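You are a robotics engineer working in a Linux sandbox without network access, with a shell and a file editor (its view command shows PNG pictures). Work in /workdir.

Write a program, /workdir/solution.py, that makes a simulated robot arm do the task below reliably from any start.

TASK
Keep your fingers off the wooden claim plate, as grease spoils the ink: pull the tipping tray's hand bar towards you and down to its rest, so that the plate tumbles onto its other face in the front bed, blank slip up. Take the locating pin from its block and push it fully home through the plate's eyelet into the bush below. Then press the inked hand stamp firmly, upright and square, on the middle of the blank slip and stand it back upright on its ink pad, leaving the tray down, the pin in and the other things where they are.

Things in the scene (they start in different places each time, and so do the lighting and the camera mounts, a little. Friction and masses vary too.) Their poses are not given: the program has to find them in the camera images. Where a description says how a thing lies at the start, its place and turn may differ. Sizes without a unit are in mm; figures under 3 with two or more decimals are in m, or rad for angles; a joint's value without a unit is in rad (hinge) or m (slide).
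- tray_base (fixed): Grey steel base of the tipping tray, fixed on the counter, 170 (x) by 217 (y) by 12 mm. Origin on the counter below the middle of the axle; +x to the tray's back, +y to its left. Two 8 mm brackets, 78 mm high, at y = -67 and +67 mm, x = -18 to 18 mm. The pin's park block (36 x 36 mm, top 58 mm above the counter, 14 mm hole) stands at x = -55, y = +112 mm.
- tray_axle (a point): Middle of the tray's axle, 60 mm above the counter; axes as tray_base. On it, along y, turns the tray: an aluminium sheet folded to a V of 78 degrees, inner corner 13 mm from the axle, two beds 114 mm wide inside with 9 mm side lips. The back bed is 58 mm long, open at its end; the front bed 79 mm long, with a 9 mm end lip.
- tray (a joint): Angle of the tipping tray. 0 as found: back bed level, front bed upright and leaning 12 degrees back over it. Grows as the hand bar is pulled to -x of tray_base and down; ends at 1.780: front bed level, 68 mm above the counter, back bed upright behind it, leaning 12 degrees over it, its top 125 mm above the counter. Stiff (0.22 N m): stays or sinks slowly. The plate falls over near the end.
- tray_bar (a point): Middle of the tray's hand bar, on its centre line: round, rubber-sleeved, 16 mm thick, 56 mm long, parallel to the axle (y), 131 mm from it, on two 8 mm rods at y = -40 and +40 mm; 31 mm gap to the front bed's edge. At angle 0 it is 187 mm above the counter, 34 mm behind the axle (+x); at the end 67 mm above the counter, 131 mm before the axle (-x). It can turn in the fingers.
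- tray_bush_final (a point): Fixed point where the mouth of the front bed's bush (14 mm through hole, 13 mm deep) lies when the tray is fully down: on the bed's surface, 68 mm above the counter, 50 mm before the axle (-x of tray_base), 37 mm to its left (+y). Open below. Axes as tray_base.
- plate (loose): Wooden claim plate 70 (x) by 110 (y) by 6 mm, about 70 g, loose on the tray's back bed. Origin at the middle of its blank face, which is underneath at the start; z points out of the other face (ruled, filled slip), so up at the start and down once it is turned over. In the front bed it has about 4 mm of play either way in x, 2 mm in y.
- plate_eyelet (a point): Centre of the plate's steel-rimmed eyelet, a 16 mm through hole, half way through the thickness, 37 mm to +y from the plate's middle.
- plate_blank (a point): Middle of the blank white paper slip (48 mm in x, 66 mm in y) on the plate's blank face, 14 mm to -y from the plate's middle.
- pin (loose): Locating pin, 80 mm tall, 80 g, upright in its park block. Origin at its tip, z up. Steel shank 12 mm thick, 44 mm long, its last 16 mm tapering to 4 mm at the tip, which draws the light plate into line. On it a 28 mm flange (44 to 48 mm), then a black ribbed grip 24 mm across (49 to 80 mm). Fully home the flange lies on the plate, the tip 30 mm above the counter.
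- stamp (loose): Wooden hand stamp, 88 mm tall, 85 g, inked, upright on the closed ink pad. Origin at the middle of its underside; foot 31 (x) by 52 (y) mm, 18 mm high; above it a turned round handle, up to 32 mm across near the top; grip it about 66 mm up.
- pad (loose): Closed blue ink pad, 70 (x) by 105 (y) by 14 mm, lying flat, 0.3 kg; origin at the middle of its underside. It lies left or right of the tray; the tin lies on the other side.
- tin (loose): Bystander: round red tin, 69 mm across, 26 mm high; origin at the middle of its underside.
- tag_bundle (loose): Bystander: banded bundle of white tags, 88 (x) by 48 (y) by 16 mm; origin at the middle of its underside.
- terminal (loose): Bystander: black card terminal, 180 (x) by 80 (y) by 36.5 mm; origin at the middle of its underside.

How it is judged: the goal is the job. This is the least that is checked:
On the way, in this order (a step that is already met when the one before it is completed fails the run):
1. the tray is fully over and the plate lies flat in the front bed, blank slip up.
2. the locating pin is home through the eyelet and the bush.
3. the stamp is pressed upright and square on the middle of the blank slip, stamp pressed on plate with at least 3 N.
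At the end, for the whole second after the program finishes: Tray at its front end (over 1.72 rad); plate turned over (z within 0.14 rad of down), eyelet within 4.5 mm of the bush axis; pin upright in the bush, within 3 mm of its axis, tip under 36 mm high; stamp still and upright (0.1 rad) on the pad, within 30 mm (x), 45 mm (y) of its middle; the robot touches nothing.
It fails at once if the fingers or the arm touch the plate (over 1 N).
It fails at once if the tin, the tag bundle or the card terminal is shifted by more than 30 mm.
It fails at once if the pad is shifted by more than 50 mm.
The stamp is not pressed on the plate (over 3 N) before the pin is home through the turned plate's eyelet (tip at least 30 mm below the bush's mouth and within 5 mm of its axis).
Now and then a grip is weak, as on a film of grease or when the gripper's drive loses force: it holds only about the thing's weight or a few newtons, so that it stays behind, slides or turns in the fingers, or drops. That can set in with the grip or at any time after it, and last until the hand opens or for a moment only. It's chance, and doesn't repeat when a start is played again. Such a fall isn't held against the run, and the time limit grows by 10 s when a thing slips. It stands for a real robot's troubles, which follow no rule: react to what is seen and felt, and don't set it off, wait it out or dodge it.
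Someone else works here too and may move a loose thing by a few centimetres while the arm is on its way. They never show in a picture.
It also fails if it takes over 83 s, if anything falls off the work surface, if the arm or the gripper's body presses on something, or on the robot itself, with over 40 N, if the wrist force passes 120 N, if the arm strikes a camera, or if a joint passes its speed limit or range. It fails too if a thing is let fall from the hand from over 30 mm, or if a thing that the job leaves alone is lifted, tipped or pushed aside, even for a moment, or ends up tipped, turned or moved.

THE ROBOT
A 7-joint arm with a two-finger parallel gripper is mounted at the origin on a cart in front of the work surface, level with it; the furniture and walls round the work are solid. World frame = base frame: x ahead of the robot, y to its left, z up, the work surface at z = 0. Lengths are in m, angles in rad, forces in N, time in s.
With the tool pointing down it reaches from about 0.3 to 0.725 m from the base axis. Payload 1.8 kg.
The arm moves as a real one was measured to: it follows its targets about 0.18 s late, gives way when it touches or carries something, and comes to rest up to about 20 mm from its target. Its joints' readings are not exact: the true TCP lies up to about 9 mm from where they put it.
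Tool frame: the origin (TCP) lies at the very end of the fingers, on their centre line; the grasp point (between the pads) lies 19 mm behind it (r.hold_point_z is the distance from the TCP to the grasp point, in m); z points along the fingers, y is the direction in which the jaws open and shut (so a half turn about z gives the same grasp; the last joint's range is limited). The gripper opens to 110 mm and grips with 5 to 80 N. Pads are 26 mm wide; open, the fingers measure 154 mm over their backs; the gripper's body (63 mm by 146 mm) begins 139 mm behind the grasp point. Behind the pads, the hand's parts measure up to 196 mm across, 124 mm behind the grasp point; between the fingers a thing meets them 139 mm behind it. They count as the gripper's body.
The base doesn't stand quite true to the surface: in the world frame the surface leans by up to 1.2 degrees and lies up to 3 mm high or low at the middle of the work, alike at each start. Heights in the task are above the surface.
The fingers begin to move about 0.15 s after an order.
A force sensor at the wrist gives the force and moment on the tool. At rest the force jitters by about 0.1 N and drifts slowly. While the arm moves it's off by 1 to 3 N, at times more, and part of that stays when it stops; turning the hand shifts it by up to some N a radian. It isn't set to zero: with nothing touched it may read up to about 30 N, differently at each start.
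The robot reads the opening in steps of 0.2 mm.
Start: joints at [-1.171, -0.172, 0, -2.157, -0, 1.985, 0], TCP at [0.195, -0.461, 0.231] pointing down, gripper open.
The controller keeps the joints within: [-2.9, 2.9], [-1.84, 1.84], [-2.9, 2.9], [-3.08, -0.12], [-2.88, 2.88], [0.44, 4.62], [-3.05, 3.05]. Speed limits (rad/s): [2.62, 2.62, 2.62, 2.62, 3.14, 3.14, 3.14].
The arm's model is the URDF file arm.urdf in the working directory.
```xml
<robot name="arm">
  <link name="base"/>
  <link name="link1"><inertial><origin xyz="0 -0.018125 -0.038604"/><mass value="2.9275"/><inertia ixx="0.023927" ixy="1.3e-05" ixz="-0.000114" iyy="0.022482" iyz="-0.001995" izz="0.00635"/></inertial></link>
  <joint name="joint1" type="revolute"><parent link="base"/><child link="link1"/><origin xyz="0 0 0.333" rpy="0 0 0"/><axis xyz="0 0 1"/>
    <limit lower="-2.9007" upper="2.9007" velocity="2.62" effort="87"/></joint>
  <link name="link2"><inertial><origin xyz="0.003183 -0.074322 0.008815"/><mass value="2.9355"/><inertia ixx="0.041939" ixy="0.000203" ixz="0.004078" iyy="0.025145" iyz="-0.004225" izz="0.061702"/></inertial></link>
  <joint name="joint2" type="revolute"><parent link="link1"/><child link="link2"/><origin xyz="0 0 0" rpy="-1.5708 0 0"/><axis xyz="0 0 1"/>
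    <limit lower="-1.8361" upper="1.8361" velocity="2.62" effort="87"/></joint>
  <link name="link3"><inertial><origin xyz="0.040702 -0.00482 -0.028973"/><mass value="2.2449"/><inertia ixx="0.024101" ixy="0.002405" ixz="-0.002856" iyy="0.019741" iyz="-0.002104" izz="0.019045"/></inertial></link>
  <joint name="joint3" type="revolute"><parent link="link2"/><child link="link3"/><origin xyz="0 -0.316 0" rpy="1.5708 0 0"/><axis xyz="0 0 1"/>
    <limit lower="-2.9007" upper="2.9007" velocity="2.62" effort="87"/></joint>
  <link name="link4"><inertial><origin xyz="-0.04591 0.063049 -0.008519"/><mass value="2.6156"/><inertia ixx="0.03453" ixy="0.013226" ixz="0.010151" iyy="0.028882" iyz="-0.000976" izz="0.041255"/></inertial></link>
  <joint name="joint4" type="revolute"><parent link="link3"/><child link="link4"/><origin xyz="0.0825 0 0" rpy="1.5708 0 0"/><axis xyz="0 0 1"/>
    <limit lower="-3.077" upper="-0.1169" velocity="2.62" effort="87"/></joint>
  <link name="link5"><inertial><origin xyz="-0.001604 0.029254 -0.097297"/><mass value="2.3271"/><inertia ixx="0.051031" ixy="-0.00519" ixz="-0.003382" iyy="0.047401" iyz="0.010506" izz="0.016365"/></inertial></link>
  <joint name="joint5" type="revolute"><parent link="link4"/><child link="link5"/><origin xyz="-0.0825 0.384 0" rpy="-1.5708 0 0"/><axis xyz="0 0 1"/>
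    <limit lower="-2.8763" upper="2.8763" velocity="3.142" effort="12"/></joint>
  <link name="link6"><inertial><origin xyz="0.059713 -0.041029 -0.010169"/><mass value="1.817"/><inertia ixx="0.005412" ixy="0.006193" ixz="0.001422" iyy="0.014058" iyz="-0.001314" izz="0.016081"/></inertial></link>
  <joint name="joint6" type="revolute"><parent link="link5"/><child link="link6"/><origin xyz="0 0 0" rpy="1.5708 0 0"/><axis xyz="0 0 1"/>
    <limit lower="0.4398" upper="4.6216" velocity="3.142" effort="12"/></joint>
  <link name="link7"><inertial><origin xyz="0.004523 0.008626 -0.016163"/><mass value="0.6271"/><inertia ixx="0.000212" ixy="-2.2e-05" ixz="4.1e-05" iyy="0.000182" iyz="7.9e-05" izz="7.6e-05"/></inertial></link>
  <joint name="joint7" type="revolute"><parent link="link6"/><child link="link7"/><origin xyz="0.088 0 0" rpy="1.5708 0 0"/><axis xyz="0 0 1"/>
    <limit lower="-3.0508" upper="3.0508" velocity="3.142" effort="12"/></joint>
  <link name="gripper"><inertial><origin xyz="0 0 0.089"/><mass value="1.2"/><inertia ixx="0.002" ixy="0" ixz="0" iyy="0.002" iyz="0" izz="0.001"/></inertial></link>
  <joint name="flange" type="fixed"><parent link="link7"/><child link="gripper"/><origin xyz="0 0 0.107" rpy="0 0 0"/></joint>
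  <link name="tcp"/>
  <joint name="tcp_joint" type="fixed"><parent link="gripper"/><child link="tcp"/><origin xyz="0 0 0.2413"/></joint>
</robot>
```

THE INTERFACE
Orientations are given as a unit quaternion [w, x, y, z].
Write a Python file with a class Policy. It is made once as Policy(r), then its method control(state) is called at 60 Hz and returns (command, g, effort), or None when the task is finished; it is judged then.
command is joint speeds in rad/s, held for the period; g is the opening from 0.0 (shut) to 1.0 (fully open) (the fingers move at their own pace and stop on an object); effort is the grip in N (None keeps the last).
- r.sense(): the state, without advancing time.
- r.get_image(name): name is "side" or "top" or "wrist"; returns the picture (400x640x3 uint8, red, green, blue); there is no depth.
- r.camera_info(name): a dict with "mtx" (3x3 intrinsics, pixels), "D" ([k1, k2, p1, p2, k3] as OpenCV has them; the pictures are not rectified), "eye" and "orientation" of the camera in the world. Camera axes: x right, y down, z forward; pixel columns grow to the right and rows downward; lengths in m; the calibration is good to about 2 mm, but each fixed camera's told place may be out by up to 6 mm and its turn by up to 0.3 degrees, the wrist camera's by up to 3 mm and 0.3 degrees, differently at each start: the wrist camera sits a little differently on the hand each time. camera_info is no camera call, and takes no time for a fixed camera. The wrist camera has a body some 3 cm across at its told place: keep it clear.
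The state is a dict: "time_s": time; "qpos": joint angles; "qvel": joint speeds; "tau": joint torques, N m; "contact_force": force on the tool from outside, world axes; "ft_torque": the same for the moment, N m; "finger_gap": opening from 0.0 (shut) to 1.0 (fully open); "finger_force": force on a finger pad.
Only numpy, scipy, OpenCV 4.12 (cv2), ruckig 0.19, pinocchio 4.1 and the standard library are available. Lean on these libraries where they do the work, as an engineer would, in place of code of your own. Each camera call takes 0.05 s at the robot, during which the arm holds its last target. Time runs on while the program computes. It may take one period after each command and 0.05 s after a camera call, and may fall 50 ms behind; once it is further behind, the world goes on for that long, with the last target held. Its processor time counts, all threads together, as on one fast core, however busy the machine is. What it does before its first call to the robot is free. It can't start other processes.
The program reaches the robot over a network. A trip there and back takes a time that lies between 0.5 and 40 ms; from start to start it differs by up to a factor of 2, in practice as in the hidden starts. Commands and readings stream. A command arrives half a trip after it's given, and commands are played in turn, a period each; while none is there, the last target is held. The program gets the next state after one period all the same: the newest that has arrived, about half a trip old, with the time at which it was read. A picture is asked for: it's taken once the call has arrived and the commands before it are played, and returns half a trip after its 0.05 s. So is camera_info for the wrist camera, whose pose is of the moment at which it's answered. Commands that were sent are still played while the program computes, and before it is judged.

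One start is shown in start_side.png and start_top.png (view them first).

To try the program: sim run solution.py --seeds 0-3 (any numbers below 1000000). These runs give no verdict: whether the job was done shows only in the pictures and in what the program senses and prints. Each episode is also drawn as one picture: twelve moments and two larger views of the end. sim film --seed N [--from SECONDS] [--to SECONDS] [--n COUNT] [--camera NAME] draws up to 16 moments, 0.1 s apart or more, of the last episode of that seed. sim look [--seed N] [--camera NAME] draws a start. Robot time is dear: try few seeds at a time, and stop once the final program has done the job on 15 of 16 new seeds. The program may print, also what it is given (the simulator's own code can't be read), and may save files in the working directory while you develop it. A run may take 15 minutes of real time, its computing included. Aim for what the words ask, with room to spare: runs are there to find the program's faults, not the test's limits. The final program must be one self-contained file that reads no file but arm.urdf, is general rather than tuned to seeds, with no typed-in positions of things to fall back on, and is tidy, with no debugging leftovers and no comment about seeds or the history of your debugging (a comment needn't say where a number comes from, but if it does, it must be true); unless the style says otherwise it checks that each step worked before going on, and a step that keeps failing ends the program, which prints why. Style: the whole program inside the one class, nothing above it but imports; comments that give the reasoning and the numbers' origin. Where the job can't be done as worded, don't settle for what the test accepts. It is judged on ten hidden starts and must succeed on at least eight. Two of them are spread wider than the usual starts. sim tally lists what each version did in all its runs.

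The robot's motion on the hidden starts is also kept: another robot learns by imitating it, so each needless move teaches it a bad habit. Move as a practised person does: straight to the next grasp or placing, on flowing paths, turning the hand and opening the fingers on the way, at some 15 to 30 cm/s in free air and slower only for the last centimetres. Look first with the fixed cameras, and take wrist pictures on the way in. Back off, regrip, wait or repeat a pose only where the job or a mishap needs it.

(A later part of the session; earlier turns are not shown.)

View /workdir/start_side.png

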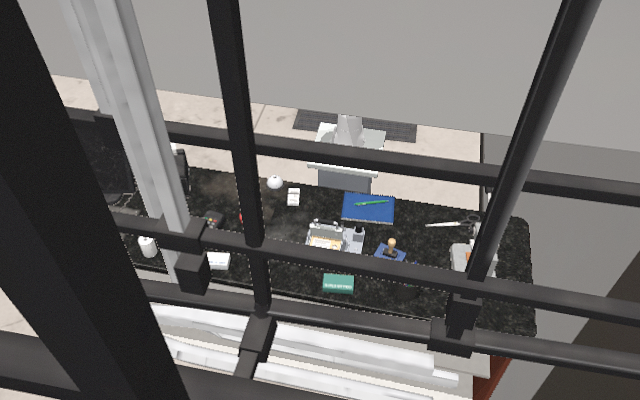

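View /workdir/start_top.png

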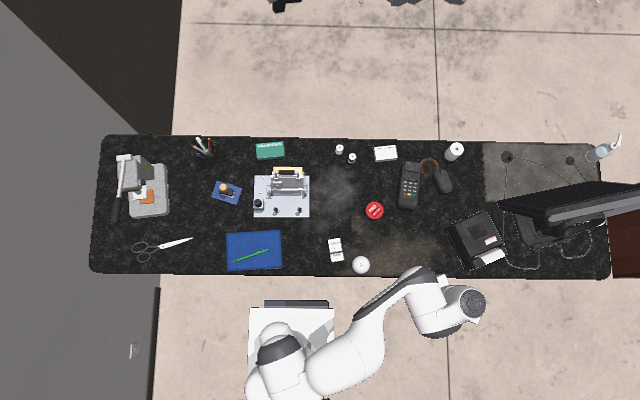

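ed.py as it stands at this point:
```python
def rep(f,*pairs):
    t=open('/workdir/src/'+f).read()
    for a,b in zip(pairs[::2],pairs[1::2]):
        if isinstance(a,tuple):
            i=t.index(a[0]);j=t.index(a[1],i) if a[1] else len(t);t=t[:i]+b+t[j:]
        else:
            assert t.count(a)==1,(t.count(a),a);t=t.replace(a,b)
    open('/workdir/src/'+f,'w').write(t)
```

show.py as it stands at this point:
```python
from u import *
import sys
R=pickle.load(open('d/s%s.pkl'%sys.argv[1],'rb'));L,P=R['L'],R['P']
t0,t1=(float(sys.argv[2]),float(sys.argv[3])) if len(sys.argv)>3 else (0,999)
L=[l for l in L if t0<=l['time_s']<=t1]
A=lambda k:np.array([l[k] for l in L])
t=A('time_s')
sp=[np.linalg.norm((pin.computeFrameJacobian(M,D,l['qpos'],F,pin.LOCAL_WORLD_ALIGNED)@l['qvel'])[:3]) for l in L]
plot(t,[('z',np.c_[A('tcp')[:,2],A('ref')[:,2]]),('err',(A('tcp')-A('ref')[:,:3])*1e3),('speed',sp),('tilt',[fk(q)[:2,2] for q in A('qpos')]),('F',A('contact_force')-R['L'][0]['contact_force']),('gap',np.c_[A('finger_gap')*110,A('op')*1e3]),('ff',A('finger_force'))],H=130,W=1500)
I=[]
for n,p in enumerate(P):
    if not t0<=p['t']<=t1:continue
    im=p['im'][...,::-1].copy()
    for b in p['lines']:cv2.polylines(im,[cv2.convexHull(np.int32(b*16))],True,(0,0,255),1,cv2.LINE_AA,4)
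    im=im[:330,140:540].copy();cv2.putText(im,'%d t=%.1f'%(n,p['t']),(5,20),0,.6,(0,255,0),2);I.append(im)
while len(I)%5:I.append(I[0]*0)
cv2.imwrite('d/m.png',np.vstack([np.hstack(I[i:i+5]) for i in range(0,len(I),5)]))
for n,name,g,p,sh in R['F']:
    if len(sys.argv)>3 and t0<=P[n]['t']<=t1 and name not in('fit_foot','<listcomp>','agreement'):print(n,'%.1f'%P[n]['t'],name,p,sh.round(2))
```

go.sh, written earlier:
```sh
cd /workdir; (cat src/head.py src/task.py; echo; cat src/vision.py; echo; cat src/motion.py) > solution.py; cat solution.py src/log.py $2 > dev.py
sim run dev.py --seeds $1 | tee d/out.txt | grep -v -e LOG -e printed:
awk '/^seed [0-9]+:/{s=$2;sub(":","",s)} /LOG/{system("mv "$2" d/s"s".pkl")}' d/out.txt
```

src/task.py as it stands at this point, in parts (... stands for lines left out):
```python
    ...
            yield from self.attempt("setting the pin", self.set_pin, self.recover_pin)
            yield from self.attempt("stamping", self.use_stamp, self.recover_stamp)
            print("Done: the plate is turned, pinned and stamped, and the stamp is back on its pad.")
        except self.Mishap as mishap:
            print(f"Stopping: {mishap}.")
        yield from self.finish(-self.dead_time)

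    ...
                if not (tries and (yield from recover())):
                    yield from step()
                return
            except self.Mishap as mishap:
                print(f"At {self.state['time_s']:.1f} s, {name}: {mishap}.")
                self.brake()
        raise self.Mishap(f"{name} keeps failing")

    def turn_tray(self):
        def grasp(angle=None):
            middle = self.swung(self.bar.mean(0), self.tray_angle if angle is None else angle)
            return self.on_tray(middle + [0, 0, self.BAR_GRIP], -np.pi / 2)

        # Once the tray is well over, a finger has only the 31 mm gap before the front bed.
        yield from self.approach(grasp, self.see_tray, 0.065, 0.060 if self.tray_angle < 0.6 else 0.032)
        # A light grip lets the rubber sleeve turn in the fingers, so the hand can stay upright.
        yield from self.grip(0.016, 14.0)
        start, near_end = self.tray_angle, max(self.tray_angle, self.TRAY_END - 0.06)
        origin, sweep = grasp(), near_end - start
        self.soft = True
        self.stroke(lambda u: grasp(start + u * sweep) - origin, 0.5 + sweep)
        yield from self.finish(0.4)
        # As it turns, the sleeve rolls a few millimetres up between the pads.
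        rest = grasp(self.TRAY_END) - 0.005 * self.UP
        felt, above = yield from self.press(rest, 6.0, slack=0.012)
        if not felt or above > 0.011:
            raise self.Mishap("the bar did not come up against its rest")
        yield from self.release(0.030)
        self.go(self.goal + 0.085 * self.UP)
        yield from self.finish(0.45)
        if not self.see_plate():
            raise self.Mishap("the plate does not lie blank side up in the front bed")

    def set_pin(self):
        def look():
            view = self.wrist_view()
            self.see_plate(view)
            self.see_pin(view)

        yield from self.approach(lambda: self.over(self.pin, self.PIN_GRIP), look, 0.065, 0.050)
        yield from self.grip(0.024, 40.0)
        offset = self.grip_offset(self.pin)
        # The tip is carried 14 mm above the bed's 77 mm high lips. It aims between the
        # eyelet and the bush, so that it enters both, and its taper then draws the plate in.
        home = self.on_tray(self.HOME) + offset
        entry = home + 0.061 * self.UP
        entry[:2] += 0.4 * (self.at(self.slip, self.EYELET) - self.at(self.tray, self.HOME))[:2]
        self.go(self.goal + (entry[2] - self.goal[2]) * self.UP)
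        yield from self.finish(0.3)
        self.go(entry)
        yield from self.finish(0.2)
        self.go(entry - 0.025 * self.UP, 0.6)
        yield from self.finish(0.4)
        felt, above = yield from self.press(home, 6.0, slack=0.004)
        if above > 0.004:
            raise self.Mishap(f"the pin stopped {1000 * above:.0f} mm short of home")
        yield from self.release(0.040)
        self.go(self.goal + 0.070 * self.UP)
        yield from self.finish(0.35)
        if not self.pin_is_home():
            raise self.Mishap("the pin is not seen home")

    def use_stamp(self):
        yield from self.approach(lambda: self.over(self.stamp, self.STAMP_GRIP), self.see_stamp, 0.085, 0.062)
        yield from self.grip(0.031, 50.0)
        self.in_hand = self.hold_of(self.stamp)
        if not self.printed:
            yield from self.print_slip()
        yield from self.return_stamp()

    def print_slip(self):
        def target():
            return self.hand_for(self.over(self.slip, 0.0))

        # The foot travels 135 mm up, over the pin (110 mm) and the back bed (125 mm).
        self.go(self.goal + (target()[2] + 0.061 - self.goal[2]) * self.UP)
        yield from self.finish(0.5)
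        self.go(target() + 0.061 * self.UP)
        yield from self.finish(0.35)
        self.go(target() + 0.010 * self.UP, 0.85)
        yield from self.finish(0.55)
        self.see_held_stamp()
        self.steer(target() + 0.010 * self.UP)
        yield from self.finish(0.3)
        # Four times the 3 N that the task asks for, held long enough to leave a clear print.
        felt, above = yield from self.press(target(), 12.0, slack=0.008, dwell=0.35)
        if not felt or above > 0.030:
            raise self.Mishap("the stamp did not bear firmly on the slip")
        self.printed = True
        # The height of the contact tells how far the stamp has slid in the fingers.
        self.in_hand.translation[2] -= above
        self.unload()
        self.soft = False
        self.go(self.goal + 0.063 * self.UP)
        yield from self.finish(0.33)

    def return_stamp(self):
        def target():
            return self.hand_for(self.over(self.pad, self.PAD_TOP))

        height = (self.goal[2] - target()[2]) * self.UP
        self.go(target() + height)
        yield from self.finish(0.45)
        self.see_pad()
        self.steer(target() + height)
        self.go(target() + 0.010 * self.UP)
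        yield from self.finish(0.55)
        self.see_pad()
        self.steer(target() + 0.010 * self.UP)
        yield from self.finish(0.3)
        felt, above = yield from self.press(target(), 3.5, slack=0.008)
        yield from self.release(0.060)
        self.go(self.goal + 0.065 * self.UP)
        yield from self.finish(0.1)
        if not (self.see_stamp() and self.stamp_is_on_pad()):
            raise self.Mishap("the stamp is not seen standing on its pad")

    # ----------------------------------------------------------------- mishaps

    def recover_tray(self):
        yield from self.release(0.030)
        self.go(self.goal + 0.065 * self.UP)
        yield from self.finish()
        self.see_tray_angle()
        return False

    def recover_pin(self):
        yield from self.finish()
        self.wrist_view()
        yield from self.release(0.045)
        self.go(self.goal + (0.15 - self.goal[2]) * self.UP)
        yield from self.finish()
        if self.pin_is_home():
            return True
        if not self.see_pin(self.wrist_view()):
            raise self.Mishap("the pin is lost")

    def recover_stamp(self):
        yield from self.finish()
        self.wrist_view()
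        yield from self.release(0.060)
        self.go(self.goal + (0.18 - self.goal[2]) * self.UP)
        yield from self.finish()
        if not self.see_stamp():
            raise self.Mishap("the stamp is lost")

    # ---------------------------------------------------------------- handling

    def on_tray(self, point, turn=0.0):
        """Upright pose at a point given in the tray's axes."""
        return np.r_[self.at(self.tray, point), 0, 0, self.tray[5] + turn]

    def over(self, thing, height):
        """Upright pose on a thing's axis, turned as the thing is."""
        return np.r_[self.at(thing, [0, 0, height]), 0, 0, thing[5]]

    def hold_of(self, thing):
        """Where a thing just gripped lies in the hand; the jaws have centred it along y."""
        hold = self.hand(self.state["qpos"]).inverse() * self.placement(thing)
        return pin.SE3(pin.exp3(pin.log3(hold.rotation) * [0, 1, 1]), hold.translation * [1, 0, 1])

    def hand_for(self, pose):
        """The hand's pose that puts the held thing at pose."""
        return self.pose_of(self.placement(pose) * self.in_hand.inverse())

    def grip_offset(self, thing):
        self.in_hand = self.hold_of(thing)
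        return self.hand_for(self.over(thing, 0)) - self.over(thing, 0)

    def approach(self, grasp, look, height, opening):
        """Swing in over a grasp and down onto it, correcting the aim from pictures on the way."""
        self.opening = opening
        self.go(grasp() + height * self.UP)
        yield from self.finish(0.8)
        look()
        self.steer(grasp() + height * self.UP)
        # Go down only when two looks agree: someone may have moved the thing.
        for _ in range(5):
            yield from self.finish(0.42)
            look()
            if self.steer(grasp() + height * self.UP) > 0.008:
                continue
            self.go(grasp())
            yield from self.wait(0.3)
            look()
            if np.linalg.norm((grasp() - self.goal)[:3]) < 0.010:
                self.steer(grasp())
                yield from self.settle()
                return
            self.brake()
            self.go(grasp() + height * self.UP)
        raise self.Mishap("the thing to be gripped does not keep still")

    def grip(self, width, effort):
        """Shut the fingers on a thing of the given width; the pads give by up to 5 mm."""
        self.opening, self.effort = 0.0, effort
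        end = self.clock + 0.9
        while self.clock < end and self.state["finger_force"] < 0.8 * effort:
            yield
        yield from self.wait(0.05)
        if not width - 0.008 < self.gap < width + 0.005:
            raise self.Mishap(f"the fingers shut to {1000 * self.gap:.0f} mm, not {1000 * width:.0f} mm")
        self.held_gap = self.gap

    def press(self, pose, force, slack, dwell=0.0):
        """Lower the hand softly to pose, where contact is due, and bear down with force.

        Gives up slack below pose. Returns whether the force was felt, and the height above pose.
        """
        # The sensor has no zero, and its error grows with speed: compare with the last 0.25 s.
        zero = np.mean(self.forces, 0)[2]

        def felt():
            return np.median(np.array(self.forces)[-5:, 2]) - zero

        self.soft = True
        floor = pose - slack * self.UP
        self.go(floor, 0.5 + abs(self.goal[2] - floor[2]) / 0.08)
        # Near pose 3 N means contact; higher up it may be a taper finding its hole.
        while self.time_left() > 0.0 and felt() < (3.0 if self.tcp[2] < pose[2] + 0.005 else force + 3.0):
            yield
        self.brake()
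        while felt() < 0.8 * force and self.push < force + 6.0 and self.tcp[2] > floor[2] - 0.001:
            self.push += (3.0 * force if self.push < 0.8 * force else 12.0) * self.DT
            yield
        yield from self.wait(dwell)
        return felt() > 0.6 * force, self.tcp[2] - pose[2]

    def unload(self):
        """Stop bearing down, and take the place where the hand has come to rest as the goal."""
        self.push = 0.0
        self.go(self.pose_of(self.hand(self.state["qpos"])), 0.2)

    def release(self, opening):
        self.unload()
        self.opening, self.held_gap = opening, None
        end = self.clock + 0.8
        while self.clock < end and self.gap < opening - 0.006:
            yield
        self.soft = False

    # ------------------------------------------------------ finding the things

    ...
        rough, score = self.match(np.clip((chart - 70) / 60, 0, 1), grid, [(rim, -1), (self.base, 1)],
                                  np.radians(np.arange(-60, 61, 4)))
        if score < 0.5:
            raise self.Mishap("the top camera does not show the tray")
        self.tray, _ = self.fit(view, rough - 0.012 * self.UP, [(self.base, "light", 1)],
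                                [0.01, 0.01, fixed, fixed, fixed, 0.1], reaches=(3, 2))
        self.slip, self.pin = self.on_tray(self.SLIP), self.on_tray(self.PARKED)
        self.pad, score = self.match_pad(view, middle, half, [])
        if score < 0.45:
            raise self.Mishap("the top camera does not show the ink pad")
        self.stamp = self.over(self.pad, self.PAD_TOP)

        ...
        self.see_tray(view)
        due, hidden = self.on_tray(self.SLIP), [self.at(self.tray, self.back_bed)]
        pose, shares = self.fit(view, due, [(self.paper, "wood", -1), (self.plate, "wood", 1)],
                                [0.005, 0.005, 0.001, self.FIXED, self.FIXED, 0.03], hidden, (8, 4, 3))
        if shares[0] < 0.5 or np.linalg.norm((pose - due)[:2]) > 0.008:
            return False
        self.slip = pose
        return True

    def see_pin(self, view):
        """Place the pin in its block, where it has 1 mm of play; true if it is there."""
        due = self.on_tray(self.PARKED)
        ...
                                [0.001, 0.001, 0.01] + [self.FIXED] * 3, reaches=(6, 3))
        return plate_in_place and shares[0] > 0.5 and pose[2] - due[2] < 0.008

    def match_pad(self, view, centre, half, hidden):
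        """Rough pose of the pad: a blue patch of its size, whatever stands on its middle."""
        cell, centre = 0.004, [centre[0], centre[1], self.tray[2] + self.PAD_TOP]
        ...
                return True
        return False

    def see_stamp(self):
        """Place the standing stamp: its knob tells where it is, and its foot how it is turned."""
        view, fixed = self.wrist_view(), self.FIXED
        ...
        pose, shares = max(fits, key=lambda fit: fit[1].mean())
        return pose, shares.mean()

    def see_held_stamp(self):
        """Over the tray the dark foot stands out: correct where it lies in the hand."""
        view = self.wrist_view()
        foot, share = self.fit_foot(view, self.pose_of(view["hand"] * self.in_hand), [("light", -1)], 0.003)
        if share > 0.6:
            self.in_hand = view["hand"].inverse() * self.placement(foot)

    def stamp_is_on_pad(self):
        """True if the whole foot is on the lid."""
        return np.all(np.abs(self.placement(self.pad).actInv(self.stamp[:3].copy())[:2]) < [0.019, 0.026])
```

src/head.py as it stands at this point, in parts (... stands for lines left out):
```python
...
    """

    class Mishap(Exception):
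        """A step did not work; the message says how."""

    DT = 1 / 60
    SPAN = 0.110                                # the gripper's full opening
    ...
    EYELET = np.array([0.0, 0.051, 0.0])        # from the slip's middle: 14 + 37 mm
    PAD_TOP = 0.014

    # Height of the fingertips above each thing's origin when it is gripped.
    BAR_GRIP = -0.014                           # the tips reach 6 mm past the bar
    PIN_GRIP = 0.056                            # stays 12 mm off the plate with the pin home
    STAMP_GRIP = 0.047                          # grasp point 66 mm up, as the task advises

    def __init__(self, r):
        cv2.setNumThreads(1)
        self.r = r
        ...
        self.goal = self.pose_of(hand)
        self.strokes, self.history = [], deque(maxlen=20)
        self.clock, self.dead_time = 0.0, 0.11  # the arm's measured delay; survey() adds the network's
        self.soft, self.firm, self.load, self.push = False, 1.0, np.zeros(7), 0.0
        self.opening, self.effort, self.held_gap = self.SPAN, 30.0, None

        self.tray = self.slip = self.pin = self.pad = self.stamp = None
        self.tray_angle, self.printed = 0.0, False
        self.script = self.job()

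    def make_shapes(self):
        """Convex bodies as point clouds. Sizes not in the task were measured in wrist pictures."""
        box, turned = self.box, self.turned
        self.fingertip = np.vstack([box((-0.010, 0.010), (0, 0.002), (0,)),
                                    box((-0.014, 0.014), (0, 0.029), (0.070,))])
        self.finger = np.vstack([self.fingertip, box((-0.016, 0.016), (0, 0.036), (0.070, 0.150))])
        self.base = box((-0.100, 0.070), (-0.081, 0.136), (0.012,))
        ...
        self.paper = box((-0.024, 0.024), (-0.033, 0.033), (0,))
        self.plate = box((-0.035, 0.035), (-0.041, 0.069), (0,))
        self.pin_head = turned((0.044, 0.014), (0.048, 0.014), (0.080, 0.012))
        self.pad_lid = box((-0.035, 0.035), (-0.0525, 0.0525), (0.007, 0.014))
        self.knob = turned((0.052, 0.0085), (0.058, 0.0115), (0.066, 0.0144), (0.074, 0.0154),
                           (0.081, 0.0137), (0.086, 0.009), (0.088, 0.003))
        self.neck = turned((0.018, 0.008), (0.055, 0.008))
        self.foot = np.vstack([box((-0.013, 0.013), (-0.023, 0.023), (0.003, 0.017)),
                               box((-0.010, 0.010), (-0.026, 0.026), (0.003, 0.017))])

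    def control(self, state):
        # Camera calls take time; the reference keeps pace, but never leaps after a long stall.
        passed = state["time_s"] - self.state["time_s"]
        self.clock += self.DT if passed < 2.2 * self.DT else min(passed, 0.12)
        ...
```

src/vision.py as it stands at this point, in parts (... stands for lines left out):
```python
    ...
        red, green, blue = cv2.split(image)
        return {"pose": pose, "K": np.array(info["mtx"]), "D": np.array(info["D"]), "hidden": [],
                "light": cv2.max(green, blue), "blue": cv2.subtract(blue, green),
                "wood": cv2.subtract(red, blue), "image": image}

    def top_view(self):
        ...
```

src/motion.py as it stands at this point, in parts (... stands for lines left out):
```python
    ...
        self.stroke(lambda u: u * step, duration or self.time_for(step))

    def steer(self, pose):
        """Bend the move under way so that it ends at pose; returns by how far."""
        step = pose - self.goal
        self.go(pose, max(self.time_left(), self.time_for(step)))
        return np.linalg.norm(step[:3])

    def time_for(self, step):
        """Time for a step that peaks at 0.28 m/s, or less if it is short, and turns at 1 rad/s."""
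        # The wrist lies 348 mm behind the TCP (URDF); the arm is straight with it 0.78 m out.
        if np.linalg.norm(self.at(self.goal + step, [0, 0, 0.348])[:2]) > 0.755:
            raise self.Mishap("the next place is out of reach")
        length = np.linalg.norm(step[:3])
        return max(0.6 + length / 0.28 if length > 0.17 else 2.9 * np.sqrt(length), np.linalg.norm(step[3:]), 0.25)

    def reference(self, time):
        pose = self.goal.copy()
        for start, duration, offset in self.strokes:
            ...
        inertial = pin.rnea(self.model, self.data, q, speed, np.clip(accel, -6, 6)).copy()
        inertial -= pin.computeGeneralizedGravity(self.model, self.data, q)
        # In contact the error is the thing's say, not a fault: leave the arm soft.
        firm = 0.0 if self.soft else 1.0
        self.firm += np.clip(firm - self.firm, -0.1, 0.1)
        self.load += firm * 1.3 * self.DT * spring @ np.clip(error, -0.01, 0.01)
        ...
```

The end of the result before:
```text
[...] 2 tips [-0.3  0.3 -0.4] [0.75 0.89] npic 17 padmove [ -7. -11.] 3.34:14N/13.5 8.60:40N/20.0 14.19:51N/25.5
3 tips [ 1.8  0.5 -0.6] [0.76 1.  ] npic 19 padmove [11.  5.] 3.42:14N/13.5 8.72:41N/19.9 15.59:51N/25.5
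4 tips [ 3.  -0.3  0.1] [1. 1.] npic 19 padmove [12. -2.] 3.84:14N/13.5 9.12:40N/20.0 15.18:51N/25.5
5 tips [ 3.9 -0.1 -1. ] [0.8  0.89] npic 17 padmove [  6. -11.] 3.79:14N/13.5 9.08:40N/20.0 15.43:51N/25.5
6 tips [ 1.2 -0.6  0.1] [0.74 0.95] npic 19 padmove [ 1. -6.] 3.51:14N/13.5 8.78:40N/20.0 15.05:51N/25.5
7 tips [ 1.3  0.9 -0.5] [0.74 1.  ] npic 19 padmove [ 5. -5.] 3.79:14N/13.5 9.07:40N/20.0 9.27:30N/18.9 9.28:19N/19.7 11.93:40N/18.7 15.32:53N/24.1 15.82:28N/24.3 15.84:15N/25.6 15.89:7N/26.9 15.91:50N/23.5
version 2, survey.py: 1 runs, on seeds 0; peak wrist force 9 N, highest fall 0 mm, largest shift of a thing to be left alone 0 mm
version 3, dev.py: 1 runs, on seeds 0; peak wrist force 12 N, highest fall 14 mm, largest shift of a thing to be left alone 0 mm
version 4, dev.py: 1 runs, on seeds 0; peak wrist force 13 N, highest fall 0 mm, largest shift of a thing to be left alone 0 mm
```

```bash
cd /workdir; python3 - <<'E'
from ed import rep
rep('task.py',
("    def turn_tray(self):","    # ---------------------------------------------------------------- handling"),'''    def turn_tray(self):
        def grasp(angle=None):
            middle = self.swung(self.bar.mean(0), self.tray_angle if angle is None else angle)
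            return self.on_tray(middle + [0, 0, self.BAR_GRIP], -np.pi / 2)

        def swing_to(end):
            start, self.tray_angle = self.tray_angle, end
            self.stroke(lambda u: grasp(start + u * (end - start)) - grasp(start), 0.5 + abs(end - start))

        # Once the tray is well over, a finger has only the 31 mm gap before the front bed.
        yield from self.approach(grasp, self.see_tray, 0.065, 0.060 if self.tray_angle < 0.6 else 0.032)
        # A light grip lets the rubber sleeve turn in the fingers, so the hand can stay upright.
        yield from self.grip(0.016, 14.0)
        self.soft = True
        if self.rest_felt:
            # The tray was down but the plate lay askew: tilt it so that it slides into the corner.
            self.rest_felt = False
            swing_to(1.0)
            yield from self.finish()
        swing_to(max(self.tray_angle, self.TRAY_END - 0.08))
        yield from self.finish(0.25)
        # As it turns, the sleeve rolls up between the pads, by 8 mm in practice runs.
        felt, above = yield from self.press(grasp(self.TRAY_END) - 0.008 * self.UP, 6.0, slack=0.008)
        self.rest_felt = felt and above < 0.013
        if not self.rest_felt:
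            raise self.Mishap("the bar did not come up against its rest")
        yield from self.release(0.030)
        self.go(self.goal + 0.090 * self.UP)
        yield from self.finish(0.45)
        if not self.see_plate():
            raise self.Mishap("the plate does not lie flat in the front bed")

    def set_pin(self):
        def look():
            view = self.wrist_view()
            self.see_plate(view)
            self.see_pin(view, place)

        def home():
            return self.hand_for(self.on_tray(self.HOME))

        place = min(self.PARKED, self.HOME, key=lambda p: np.linalg.norm(self.at(self.tray, p) - self.pin[:3]))
        yield from self.approach(lambda: self.over(self.pin, self.PIN_GRIP[0]), look, 0.065, 0.050)
        yield from self.take(self.pin, self.PIN_GRIP)
        if place is self.PARKED:
            # The tip is carried 14 mm above the bed's 77 mm high lips.
            yield from self.lift(self.pin, self.PIN_GRIP, home()[2] + 0.061, 0.3)
        # Aim between the bush and the eyelet, so that the tip enters both; its taper then
        # draws the plate into line. If the tip strikes, aim at the eyelet, then at the bush.
        for share in (0.4, 1.0, 0.0):
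            if self.goal[2] > home()[2] + 0.05:
                aside = share * (self.at(self.slip, self.EYELET) - self.at(self.tray, self.HOME))
                self.go(home() + np.r_[aside[:2], 0.061, 0, 0, 0])
                yield from self.finish(0.2)
                self.go(self.goal - 0.025 * self.UP, 0.6)
                yield from self.finish(0.4)
            _, above = yield from self.press(home(), 5.0, slack=0.004)
            # From 22 mm above home the full shank is in the bush, and the pin stands by itself.
            if above < 0.022:
                break
            self.unload()
            self.go(home() + 0.061 * self.UP)
            yield from self.finish()
            self.see_plate()
        else:
            raise self.Fault("the pin does not enter the eyelet and the bush")
        yield from self.release(0.040)
        self.go(home() + 0.070 * self.UP)
        yield from self.finish(0.35)
        if not self.pin_is_home(self.wrist_view()):
            raise self.Mishap("the pin is not seen home")

    def use_stamp(self):
        yield from self.approach(lambda: self.over(self.stamp, self.STAMP_GRIP[0]), self.see_stamp, 0.085, 0.062)
        yield from self.take(self.stamp, self.STAMP_GRIP)
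        if not self.printed:
            yield from self.print_slip()
        yield from self.carry_stamp(lambda: self.over(self.pad, self.PAD_TOP), self.see_pad)
        yield from self.press(self.hand_for(self.stamp), 3.5, slack=0.008)
        yield from self.release(0.060)
        self.go(self.over(self.stamp, 0.115))
        yield from self.finish(0.1)
        if not (self.see_stamp() and self.stamp_is_on_pad()):
            raise self.Mishap("the stamp is not seen standing on its pad")
        if not self.printed:
            raise self.Mishap("the stamp did not bear firmly on the slip")

    def print_slip(self):
        yield from self.carry_stamp(lambda: self.over(self.slip, 0.0), self.see_held_stamp)
        for tries in range(3):
            if tries:
                # The fingers slid down the handle; the stamp stands on the slip, so grip it afresh.
                yield from self.regrip(self.stamp, self.STAMP_GRIP)
            # Four times the 3 N that the task asks for, held long enough to leave a clear print.
            felt, above = yield from self.press(self.hand_for(self.stamp), 12.0, slack=0.008, dwell=0.3)
            if felt:
                break
        # The knob can slide 27 mm before it leaves the fingers; a higher contact is not the slip.
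        self.printed = felt and above < 0.027
        if self.printed:
            self.in_hand.translation[2] -= above
        self.unload()

    def carry_stamp(self, place, look):
        """Carry the stamp in one arc to 10 mm above place(), with a look as it starts down."""
        # The foot travels 135 mm up, over the pin (110 mm) and the back bed (125 mm).
        level = self.hand_for(self.on_tray([0, 0, 0.135]))[2]
        yield from self.lift(self.stamp, self.STAMP_GRIP, level, 0.5 if level - self.goal[2] > 0.1 else 0.33)
        self.stamp = place()
        hand = self.hand_for(self.stamp)
        self.go(hand + (level - hand[2]) * self.UP)
        yield from self.finish(0.35)
        self.go(hand + 0.010 * self.UP, max(0.85, self.time_for(hand - self.goal)))
        yield from self.wait(0.25)
        look()
        self.stamp = place()
        self.steer(self.hand_for(self.stamp) + 0.010 * self.UP)
        yield from self.finish(0.3)

    # ----------------------------------------------------------------- mishaps

    def back_off(self, opening, height):
        """Let go, rise straight up to a height above the counter, and set the hand upright."""
        yield from self.finish(-self.dead_time)
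        yield from self.release(max(opening, self.opening))
        self.go(self.goal + max(self.tray[2] + height - self.goal[2], 0.0) * self.UP)
        yield from self.finish(0.25)
        self.go(self.goal * [1, 1, 1, 0, 0, 1])
        yield from self.finish()

    def recover_tray(self):
        yield from self.back_off(0.030, self.tcp[2] + 0.070)
        if self.rest_felt:
            return self.see_plate()
        self.see_tray_angle()
        return False

    def recover_pin(self):
        yield from self.back_off(0.045, 0.150)
        self.opening = 0.080
        self.go(self.on_tray((self.PARKED + self.HOME) / 2 + [-0.020, 0, 0.135]))
        yield from self.finish()
        view = self.wrist_view()
        if self.pin_is_home(view):
            return True
        if not (self.see_pin(view, self.PARKED) or self.see_pin(view, self.HOME)):
            raise self.Fault("the pin has fallen, and stands neither in its block nor in the bush")
        return False

    def recover_stamp(self):
        yield from self.back_off(0.060, 0.220)
        self.opening = self.SPAN
        # Look from where it was lost, then from nearer the robot, where the fingers hid the counter.
        here = np.r_[self.goal[:5], self.tray[5]]
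        over_pad = np.r_[self.pad[:2], here[2:]]
        for spot in (here, here - [0.1, 0, 0, 0, 0, 0], over_pad - [0.05, 0, 0, 0, 0, 0]):
            self.go(spot)
            yield from self.finish(-0.2)
            pose, lying = self.find_stamp(self.wrist_view())
            if pose is not None:
                break
        else:
            raise self.Fault("the stamp has fallen where it can't be seen or reached")
        if lying:
            yield from self.stand_stamp(pose)
        else:
            self.stamp = pose
        return self.printed and self.see_stamp() and self.stamp_is_on_pad()

    def stand_stamp(self, lying):
        """Pick the fallen stamp up by its knob with the hand leaning, and stand it on the pad."""
        self.opening = 0.056
        self.stamp, self.in_hand, poses, times = self.plan_standing(lying)
        self.go(poses[0], times[0])
        yield from self.finish(0.2)
        # Stop short of the knob for a closer look, then go in along the fingers.
        for short in (0.050, 0.0):
            grasp = self.hand_for(self.pose_of(self.placement(lying) * self.fallen))
            self.go(np.r_[self.at(grasp, [0, 0, short]), grasp[3:]], 1.4 if short else 0.9)
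            yield from self.settle()
            if short:
                lying, _ = self.fit_handle(self.wrist_view(), lying, self.fallen)
        yield from self.grip(0.031, 70.0)
        self.go(poses[0])
        yield from self.finish(0.3)
        self.go(poses[1], times[1])
        yield from self.finish(0.2)
        self.go(self.hand_for(self.stamp) + 0.020 * self.UP, 1.2)
        yield from self.finish(0.3)
        yield from self.press(self.hand_for(self.stamp), 3.5, slack=0.015)
        yield from self.release(0.062)
        self.go(poses[1])
        yield from self.finish(0.3)
        self.go(poses[2], times[2])
        yield from self.finish()

    def plan_standing(self, lying):
        """Share the stamp's quarter turn between a lean at pick-up and the opposite lean at the pad.

        Returns the standing pose, the hold, and the quickest route that the arm can follow: the
        hand's poses high over the knob, high over the pad and upright again, with each leg's time.
        """
        plans, bearing = [], np.arctan2(self.pad[1], self.pad[0])
        for lean, turn, swing in product((0.7, 0.45, 0.2), (0, np.pi), (0, -0.6, 0.6, -1.2, 1.2)):
            hand = self.placement(np.array([0, 0, 0.0155, 0, lean, turn]))
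            hand.translation += hand.rotation @ [-0.003 * np.cos(turn), 0, -0.009]
            hold = hand.inverse() * self.fallen
            standing = np.r_[self.over(self.pad, self.PAD_TOP)[:5], bearing + swing]
            ends = [self.pose_of(self.placement(lying) * hand),
                    self.pose_of(self.placement(standing) * hold.inverse())]
            route = [np.r_[p[:2], 0.200, p[3:]] for p in ends] + [np.r_[self.pad[:2], 0.170, 0, 0, self.tray[5]]]
            times = self.leg_times(route) if all(map(self.hand_is_clear, ends)) else None
            if times:
                # A steep lean at the pad brings the wrist low, so it counts against a plan.
                plans.append((sum(times) - 3.0 * lean, standing, hold, route, times))
        if not plans:
            raise self.Fault("the stamp lies where the hand can't stand it up")
        return min(plans, key=lambda plan: plan[0])[1:]

    def hand_is_clear(self, pose):
        """True if the fingers, the gripper's body and the camera keep out of the tray's space."""
        points = np.vstack([self.box((-0.015, 0.015), (-0.035, 0.035), (0.0, 0.04)),
                            self.box((-0.02, 0.02), (-0.055, 0.055), (0.08, 0.11)),
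                            self.box((-0.035, 0.035), (-0.08, 0, 0.08), (0.14, 0.19, 0.24)),
                            self.mount.translation + self.box(*[(-0.03, 0.03)] * 3)])
        local = (self.at(pose, points) - self.tray[:3]) @ self.frame(self.tray)
        return not any(np.all((local > low) & (local < high), 1).any() for low, high in (
            ([-0.095, -0.075, -1], [0.020, 0.075, 0.130]),      # beds, brackets and pin
            ([-0.142, -0.048, -1], [0.070, 0.048, 0.080]),      # bar and rests
            ([-0.076, 0.091, -1], [-0.034, 0.133, 0.062])))     # park block

''',
("    def grip_offset","    def approach"),"",
"np.linalg.norm((grasp() - self.goal)[:3]) < 0.010","np.linalg.norm((grasp() - self.goal)[:2]) < 0.012",
"> 0.008:\n                continue","> 0.015:\n                continue",
"        self.held_gap = self.gap\n",'''        self.held_gap = self.gap

    def take(self, thing, grip):
        """Grip a standing thing and note where it lies in the hand; the jaws centre it along y."""
        yield from self.grip(*grip[1:])
        hold = self.hand(self.state["qpos"]).inverse() * self.placement(thing)
        self.in_hand = pin.SE3(pin.exp3(pin.log3(hold.rotation) * [0, 1, 1]), hold.translation * [1, 0, 1])

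    def regrip(self, thing, grip):
        """Open the fingers round a standing thing, and take it again."""
        print(f"At {self.state['time_s']:.1f} s the grip is weak: gripping again.")
        yield from self.release(grip[1] + 0.016)
        self.go(self.over(thing, grip[0]))
        yield from self.settle()
        yield from self.take(thing, grip)

    def lift(self, thing, grip, level, early):
        """Raise the held thing from where it stands, until `early` seconds before the hand is at level.

        If the fingers lose their force meanwhile, it is set back and gripped again, not carried off.
        """
        for _ in range(3):
            start, firm_at = self.goal, self.clock
            self.go(start + (level - start[2]) * self.UP)
            while self.time_left() > early and self.clock - firm_at < 0.12:
                if self.state["finger_force"] > 0.5 * self.effort:
                    firm_at = self.clock
                yield
            if self.clock - firm_at < 0.12:
                return
            self.brake()
            self.go(start)
            yield from self.finish()
            yield from self.regrip(thing, grip)
        raise self.Mishap("the grip stays weak")
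''',
("    def hold_of","    def hand_for"),"",
"force + 6.0 and","force + 5.0 and",
'''        self.push = 0.0
        self.go(self.pose_of(self.hand(self.state["qpos"])), 0.2)
''','''        self.push, self.soft, self.firm_from = 0.0, False, self.clock + 0.2 + self.dead_time
        self.go(self.pose_of(self.hand(self.state["qpos"])), 0.2)
''',
"            yield\n        self.soft = False\n","            yield\n",
("    def see_pin(self","    def match_pad"),'''    def see_pin(self, view, place):
        """Place the pin in the block or the bush, where it has 1 mm of play; true if it is there."""
        # It can stick part of the way down the bush, when the plate binds it.
        lifts, play = ((0.0,), self.FIXED) if place is self.PARKED else ((0.0, 0.012, 0.024), 0.008)
        for lift in lifts:
            pose, shares = self.fit(view, self.on_tray(place + [0, 0, lift]), [(self.pin_head, "light", -1)],
                                    [0.0012, 0.0012, play] + [self.FIXED] * 3, reaches=(6, 3))
            if shares[0] > 0.5:
                self.pin = pose
                return True
        return False

    def pin_is_home(self, view):
        return (self.see_plate(view) and self.see_pin(view, self.HOME)
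                and self.pin[2] < self.at(self.tray, self.HOME)[2] + 0.005)

''',
("    def see_stamp(self):","    def see_held_stamp"),'''    def floor_at(self, point):
        """Height of what lies under a point: the plate, the pad, the tray's base or the counter."""
        for pose, body in ((self.slip, self.plate), (self.pad, self.pad_lid), (self.tray, self.base)):
            local = ((point[:3] - pose[:3]) @ self.frame(pose))[:2]
            if np.all((local > body.min(0)[:2]) & (local < body.max(0)[:2])):
                return pose[2] + body[:, 2].max()
        return (self.tray[2] + self.pad[2]) / 2

    def wood_in(self, view):
        """Masks of the bare wood in a picture (yellower than the red tin), and of the fingers and plate."""
        unseen = self.cover(view, view["hidden"] + [self.at(self.slip, self.plate)], 4)
        return np.uint8((view["wood"] > 35) & (view["yellow"] > 15) & (unseen == 0)), unseen

    def see_stamp(self):
        """Place the standing stamp: its knob tells where it is, and its foot how it is turned."""
        view = self.wrist_view()
        pose = self.stamp.copy()
        if pose[2] > self.slip[2] - 0.02:
            # Against the wooden plate the knob is lost, but the dark foot stands out.
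            for _ in range(2):
                pose, share = self.fit_foot(view, pose, [("light", -1)], 0.010)
            if share < 0.6:
                return False
        else:
            on_pad = self.see_pad(view) and self.floor_at(pose) > self.pad[2] + 0.01
            floor = self.pad[2] + self.PAD_TOP if on_pad else pose[2]
            wood, unseen = self.wood_in(view)
            chart, grid = self.map_of(view, 2 * wood + unseen, [*pose[:2], floor + 0.074], [0.1, 0.1], 0.002)
            rough, score = self.match(chart / 2, grid, [(1.5 * self.knob, -1), (self.knob, 1)], [0.0])
            pose, shares = self.fit(view, np.r_[rough[:2], floor, pose[3:]], [(self.knob, "wood", 1)],
                                    [0.01] * 2 + [self.FIXED] * 4, reaches=(6, 3))
            if score < 0.55 or shares[0] < 0.55:
                return False
            foot, share = self.fit_foot(view, pose, [("blue", -1), ("light", -1)], 0.0015)
            if share > 0.4:
                pose[5] = foot[5]
        # A half turn looks the same: take the turn nearer the tray's, or the last one if that is close.
        middle = (self.tray[5] + np.clip(self.stamp[5] - self.tray[5], -0.4, 0.4))
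        pose[5] -= np.pi * np.round((pose[5] - middle) / np.pi)
        self.stamp = pose
        return True

    def fit_foot(self, view, stamp, tints, play):
        """Best fit of the foot under a stamp's handle, and the share that fits; nearer turns go first."""
        hidden = [self.at(stamp, self.knob), self.at(stamp, self.neck)]
        parts = [(self.foot, *tint) for tint in tints]
        spread, best = [play, play, self.FIXED, self.FIXED, self.FIXED, 0.3], (stamp, 0.0)
        for turn in np.radians([0, -20, 20, -45, 45, -75, 75]):
            pose, shares = self.fit(view, stamp + [0, 0, 0, 0, 0, turn], parts, spread, hidden,
                                    (5 + round(1000 * play), 4, 3))
            best = max(best, (pose, shares.mean()), key=lambda fit: fit[1])
            if best[1] > 0.7:
                break
        return best

    def fit_handle(self, view, guess, posture):
        """Fit the handle in a posture; returns the pose and its overlap with the wood there (1 is exact)."""
        knob, neck = (self.at(self.pose_of(posture), body) for body in (self.knob, self.neck))
        pose, _ = self.fit(view, guess, [(knob, "wood", 1), (neck, "wood", 1)],
                           [0.01, 0.01, self.FIXED, self.FIXED, self.FIXED, 0.3])
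        bodies, (wood, unseen) = [self.at(pose, knob), self.at(pose, neck)], self.wood_in(view)
        drawn, wood = self.cover(view, bodies, 0) > unseen, (self.cover(view, bodies, 12) & wood) > 0
        return pose, np.sum(drawn & wood) / max(np.sum(drawn | wood), 300)

    def find_stamp(self, view):
        """Search a whole picture for the dropped stamp; returns its pose, or None, and whether it lies."""
        self.see_pad(view)
        wood, _ = self.wood_in(view)
        best = (0.65, None, False)
        for lying, posture, height, turns in ((False, pin.SE3.Identity(), 0.074, [self.tray[5]]),
                                              (True, self.fallen, 0.0155, np.radians(np.arange(-180, 180, 15)))):
            knob, neck = (self.at(self.pose_of(posture), body) for body in (self.knob, self.neck))
            patches = [(1.7 * knob, -1), (neck * [1.2, 2.4, 1], -1), (knob, 1), (neck, 1)]
            # The first pass tells what it rests on; the second looks at that height.
            rough = np.r_[self.tcp[:2], self.tray[2], 0, 0, 0]
            for half in ([0.22, 0.30], [0.09, 0.09]):
                chart, grid = self.map_of(view, wood, rough[:3] + [0, 0, height], half, 0.003)
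                rough, _ = self.match(chart, grid, patches, turns)
                rough[2] = self.floor_at(rough)
            pose, overlap = self.fit_handle(view, rough, posture)
            best = max(best, (overlap, pose, lying), key=lambda find: find[0])
        if best[1] is None:
            pose, share = self.fit_foot(view, self.over(self.slip, 0.0), [("light", -1)], 0.010)
            return (pose if share > 0.6 else None), False
        return best[1:]

''',
("        foot, share = self.fit_foot(view, self.pose_of(view","    def stamp_is_on_pad"),'''        due = self.pose_of(view["hand"] * self.in_hand)
        foot, share = self.fit_foot(view, due, [("light", -1)], 0.003)
        if share > 0.7:
            self.in_hand = view["hand"].inverse() * self.placement(foot)

''',
"        except self.Mishap as mishap:\n            print(f\"Stopping: {mishap}.\")","        except self.Fault as fault:\n            print(f\"Stopping: {fault}.\")\n            self.held_gap = None",
'raise self.Mishap(f"{name} keeps','raise self.Fault(f"{name} keeps',
'Mishap("the top camera does not show the tray','Fault("the top camera does not show the tray',
'Mishap("the top camera does not show the ink','Fault("the top camera does not show the ink',
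"self.FIXED, self.FIXED, 0.03], hidden, (8","self.FIXED, self.FIXED, 0.01], hidden, (8",
)
rep('head.py',
'''        """A step did not work; the message says how."""
''','''        """A step did not work, and is worth another try; the message says what happened."""

    class Fault(Exception):
        """The job can't go on; the message says why."""
''',
("    # Height of the fingertips","    def __init__"),'''    # Grips: the fingertips' height above the thing's origin; then its width there, and the force.
    BAR_GRIP = -0.014                           # the tips reach 6 mm past the bar
    PIN_GRIP = (0.056, 0.024, 40.0)             # they stay 12 mm off the plate with the pin home
    STAMP_GRIP = (0.047, 0.031, 50.0)           # grasp point 66 mm up, as the task advises

''',
"        self.soft, self.firm, self.load, self.push = False, 1.0, np.zeros(7), 0.0\n","        self.soft, self.firm, self.firm_from = False, 1.0, 0.0\n        self.load, self.push = np.zeros(7), 0.0\n",
"self.stamp = None\n        self.tray_angle, self.printed = 0.0, False","self.stamp = self.in_hand = None\n        self.tray_angle, self.rest_felt, self.printed = 0.0, False, False",
"box((-0.010, 0.010), (0, 0.002)","box((-0.0085, 0.0115), (0, 0.002)","box((-0.014, 0.014), (0, 0.029)","box((-0.0125, 0.0155), (0, 0.029)",
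"box((-0.035, 0.035), (-0.0525, 0.0525)","box((-0.0353, 0.0353), (-0.0528, 0.0528)",
"(0.003, 0.017))])\n",'''(0.003, 0.017))])
        # A fallen stamp is placed by the spot under its knob, with x from the foot to the knob.
        self.fallen = self.placement(np.array([-0.074, 0, 0.0155, 0, np.pi / 2, 0]))
''')
rep('vision.py','"wood": cv2.subtract(red, blue), ','"wood": cv2.subtract(red, blue), "yellow": cv2.subtract(green, blue), ')
rep('motion.py',"0.0 if self.soft else","0.0 if self.soft or self.clock < self.firm_from else",
'returns by how far."""','returns by how far sideways."""',"self.time_for(step)))\n        return np.linalg.norm(step[:3])","self.time_for(step)))\n        return np.linalg.norm(step[:2])",
'Mishap("the next place','Fault("the next place',
"    def reference(self",'''    def leg_times(self, route):
        """Time for each leg of a route at 1.2 rad/s in the fastest joint; None if it can't be followed."""
        q, times = self.q_ref, []
        for start, end in zip([self.goal, *route], route):
            fastest = 0.0
            for pose in np.linspace(start, end, 11)[1:]:
                last, q = q, self.joints_for(pose, q)
                fastest = max(fastest, 10 * np.abs(q - last).max())
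                if np.linalg.norm(pin.log6(self.hand(q).inverse() * self.placement(pose)).vector) > 0.002:
                    return None
            # Near a straight elbow (joint 4 at -0.47) the arm follows badly.
            if q[3] > -0.9:
                return None
            times.append(0.6 + max(fastest / 1.2, np.linalg.norm((end - start)[:3]) / 0.25))
        return times

    def reference(self''')
E
cat > src/drop.py <<'E'


_Q = Policy
class Policy(_Q):
    """Development only: fakes a mishap by opening the fingers behind the program's back."""
    n=0;t0=None;was=False
    def control(s,st):
        o=super().control(st)
        if o is None:return o
        h=s.held_gap is not None
        if h and not s.was:
            s.n+=1
            if s.n in PLAN:s.t0=st['time_s']+PLAN[s.n];s.w=s.gap
        s.was=h
        if s.t0 and s.t0<st['time_s']<s.t0+.45:return o[0],max(o[1],(s.w+.012)/.11),o[2]
        return o
E
(cat src/drop.py; echo "PLAN={1:1.2,3:0.15,5:1.1}") > /tmp/dr.py; bash go.sh 9 /tmp/dr.py; python3 show.py 9
```

View /workdir/d/m.png

```text
seed 9: ran (15.67 s, 0.21 s of it while the program computed)
  peaks (forces smoothed over 0.04 s; joint_speed as a share of its limit): {'wrist_N': 15.81, 'joint_speed': 0.32}
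    At 5.2 s, turning the tray: it slipped from the fingers.
    press t=8.5 True err [ 0.5 -0.3 13.7] push 0.0 F [-2.7 -0.2 11.3]
    At 8.5 s, turning the tray: the bar did not come up against its rest.
    At 11.2 s, turning the tray: it slipped from the fingers.
    press t=14.1 True err [ 0.7 -0.4 13.8] push 0.0 F [-2.5  0.4 11.1]
    At 14.1 s, turning the tray: the bar did not come up against its rest.
    Stopping: turning the tray keeps failing.
seed 9 drawn, picture: /workdir/pics/film_13_9.png
1 run
```

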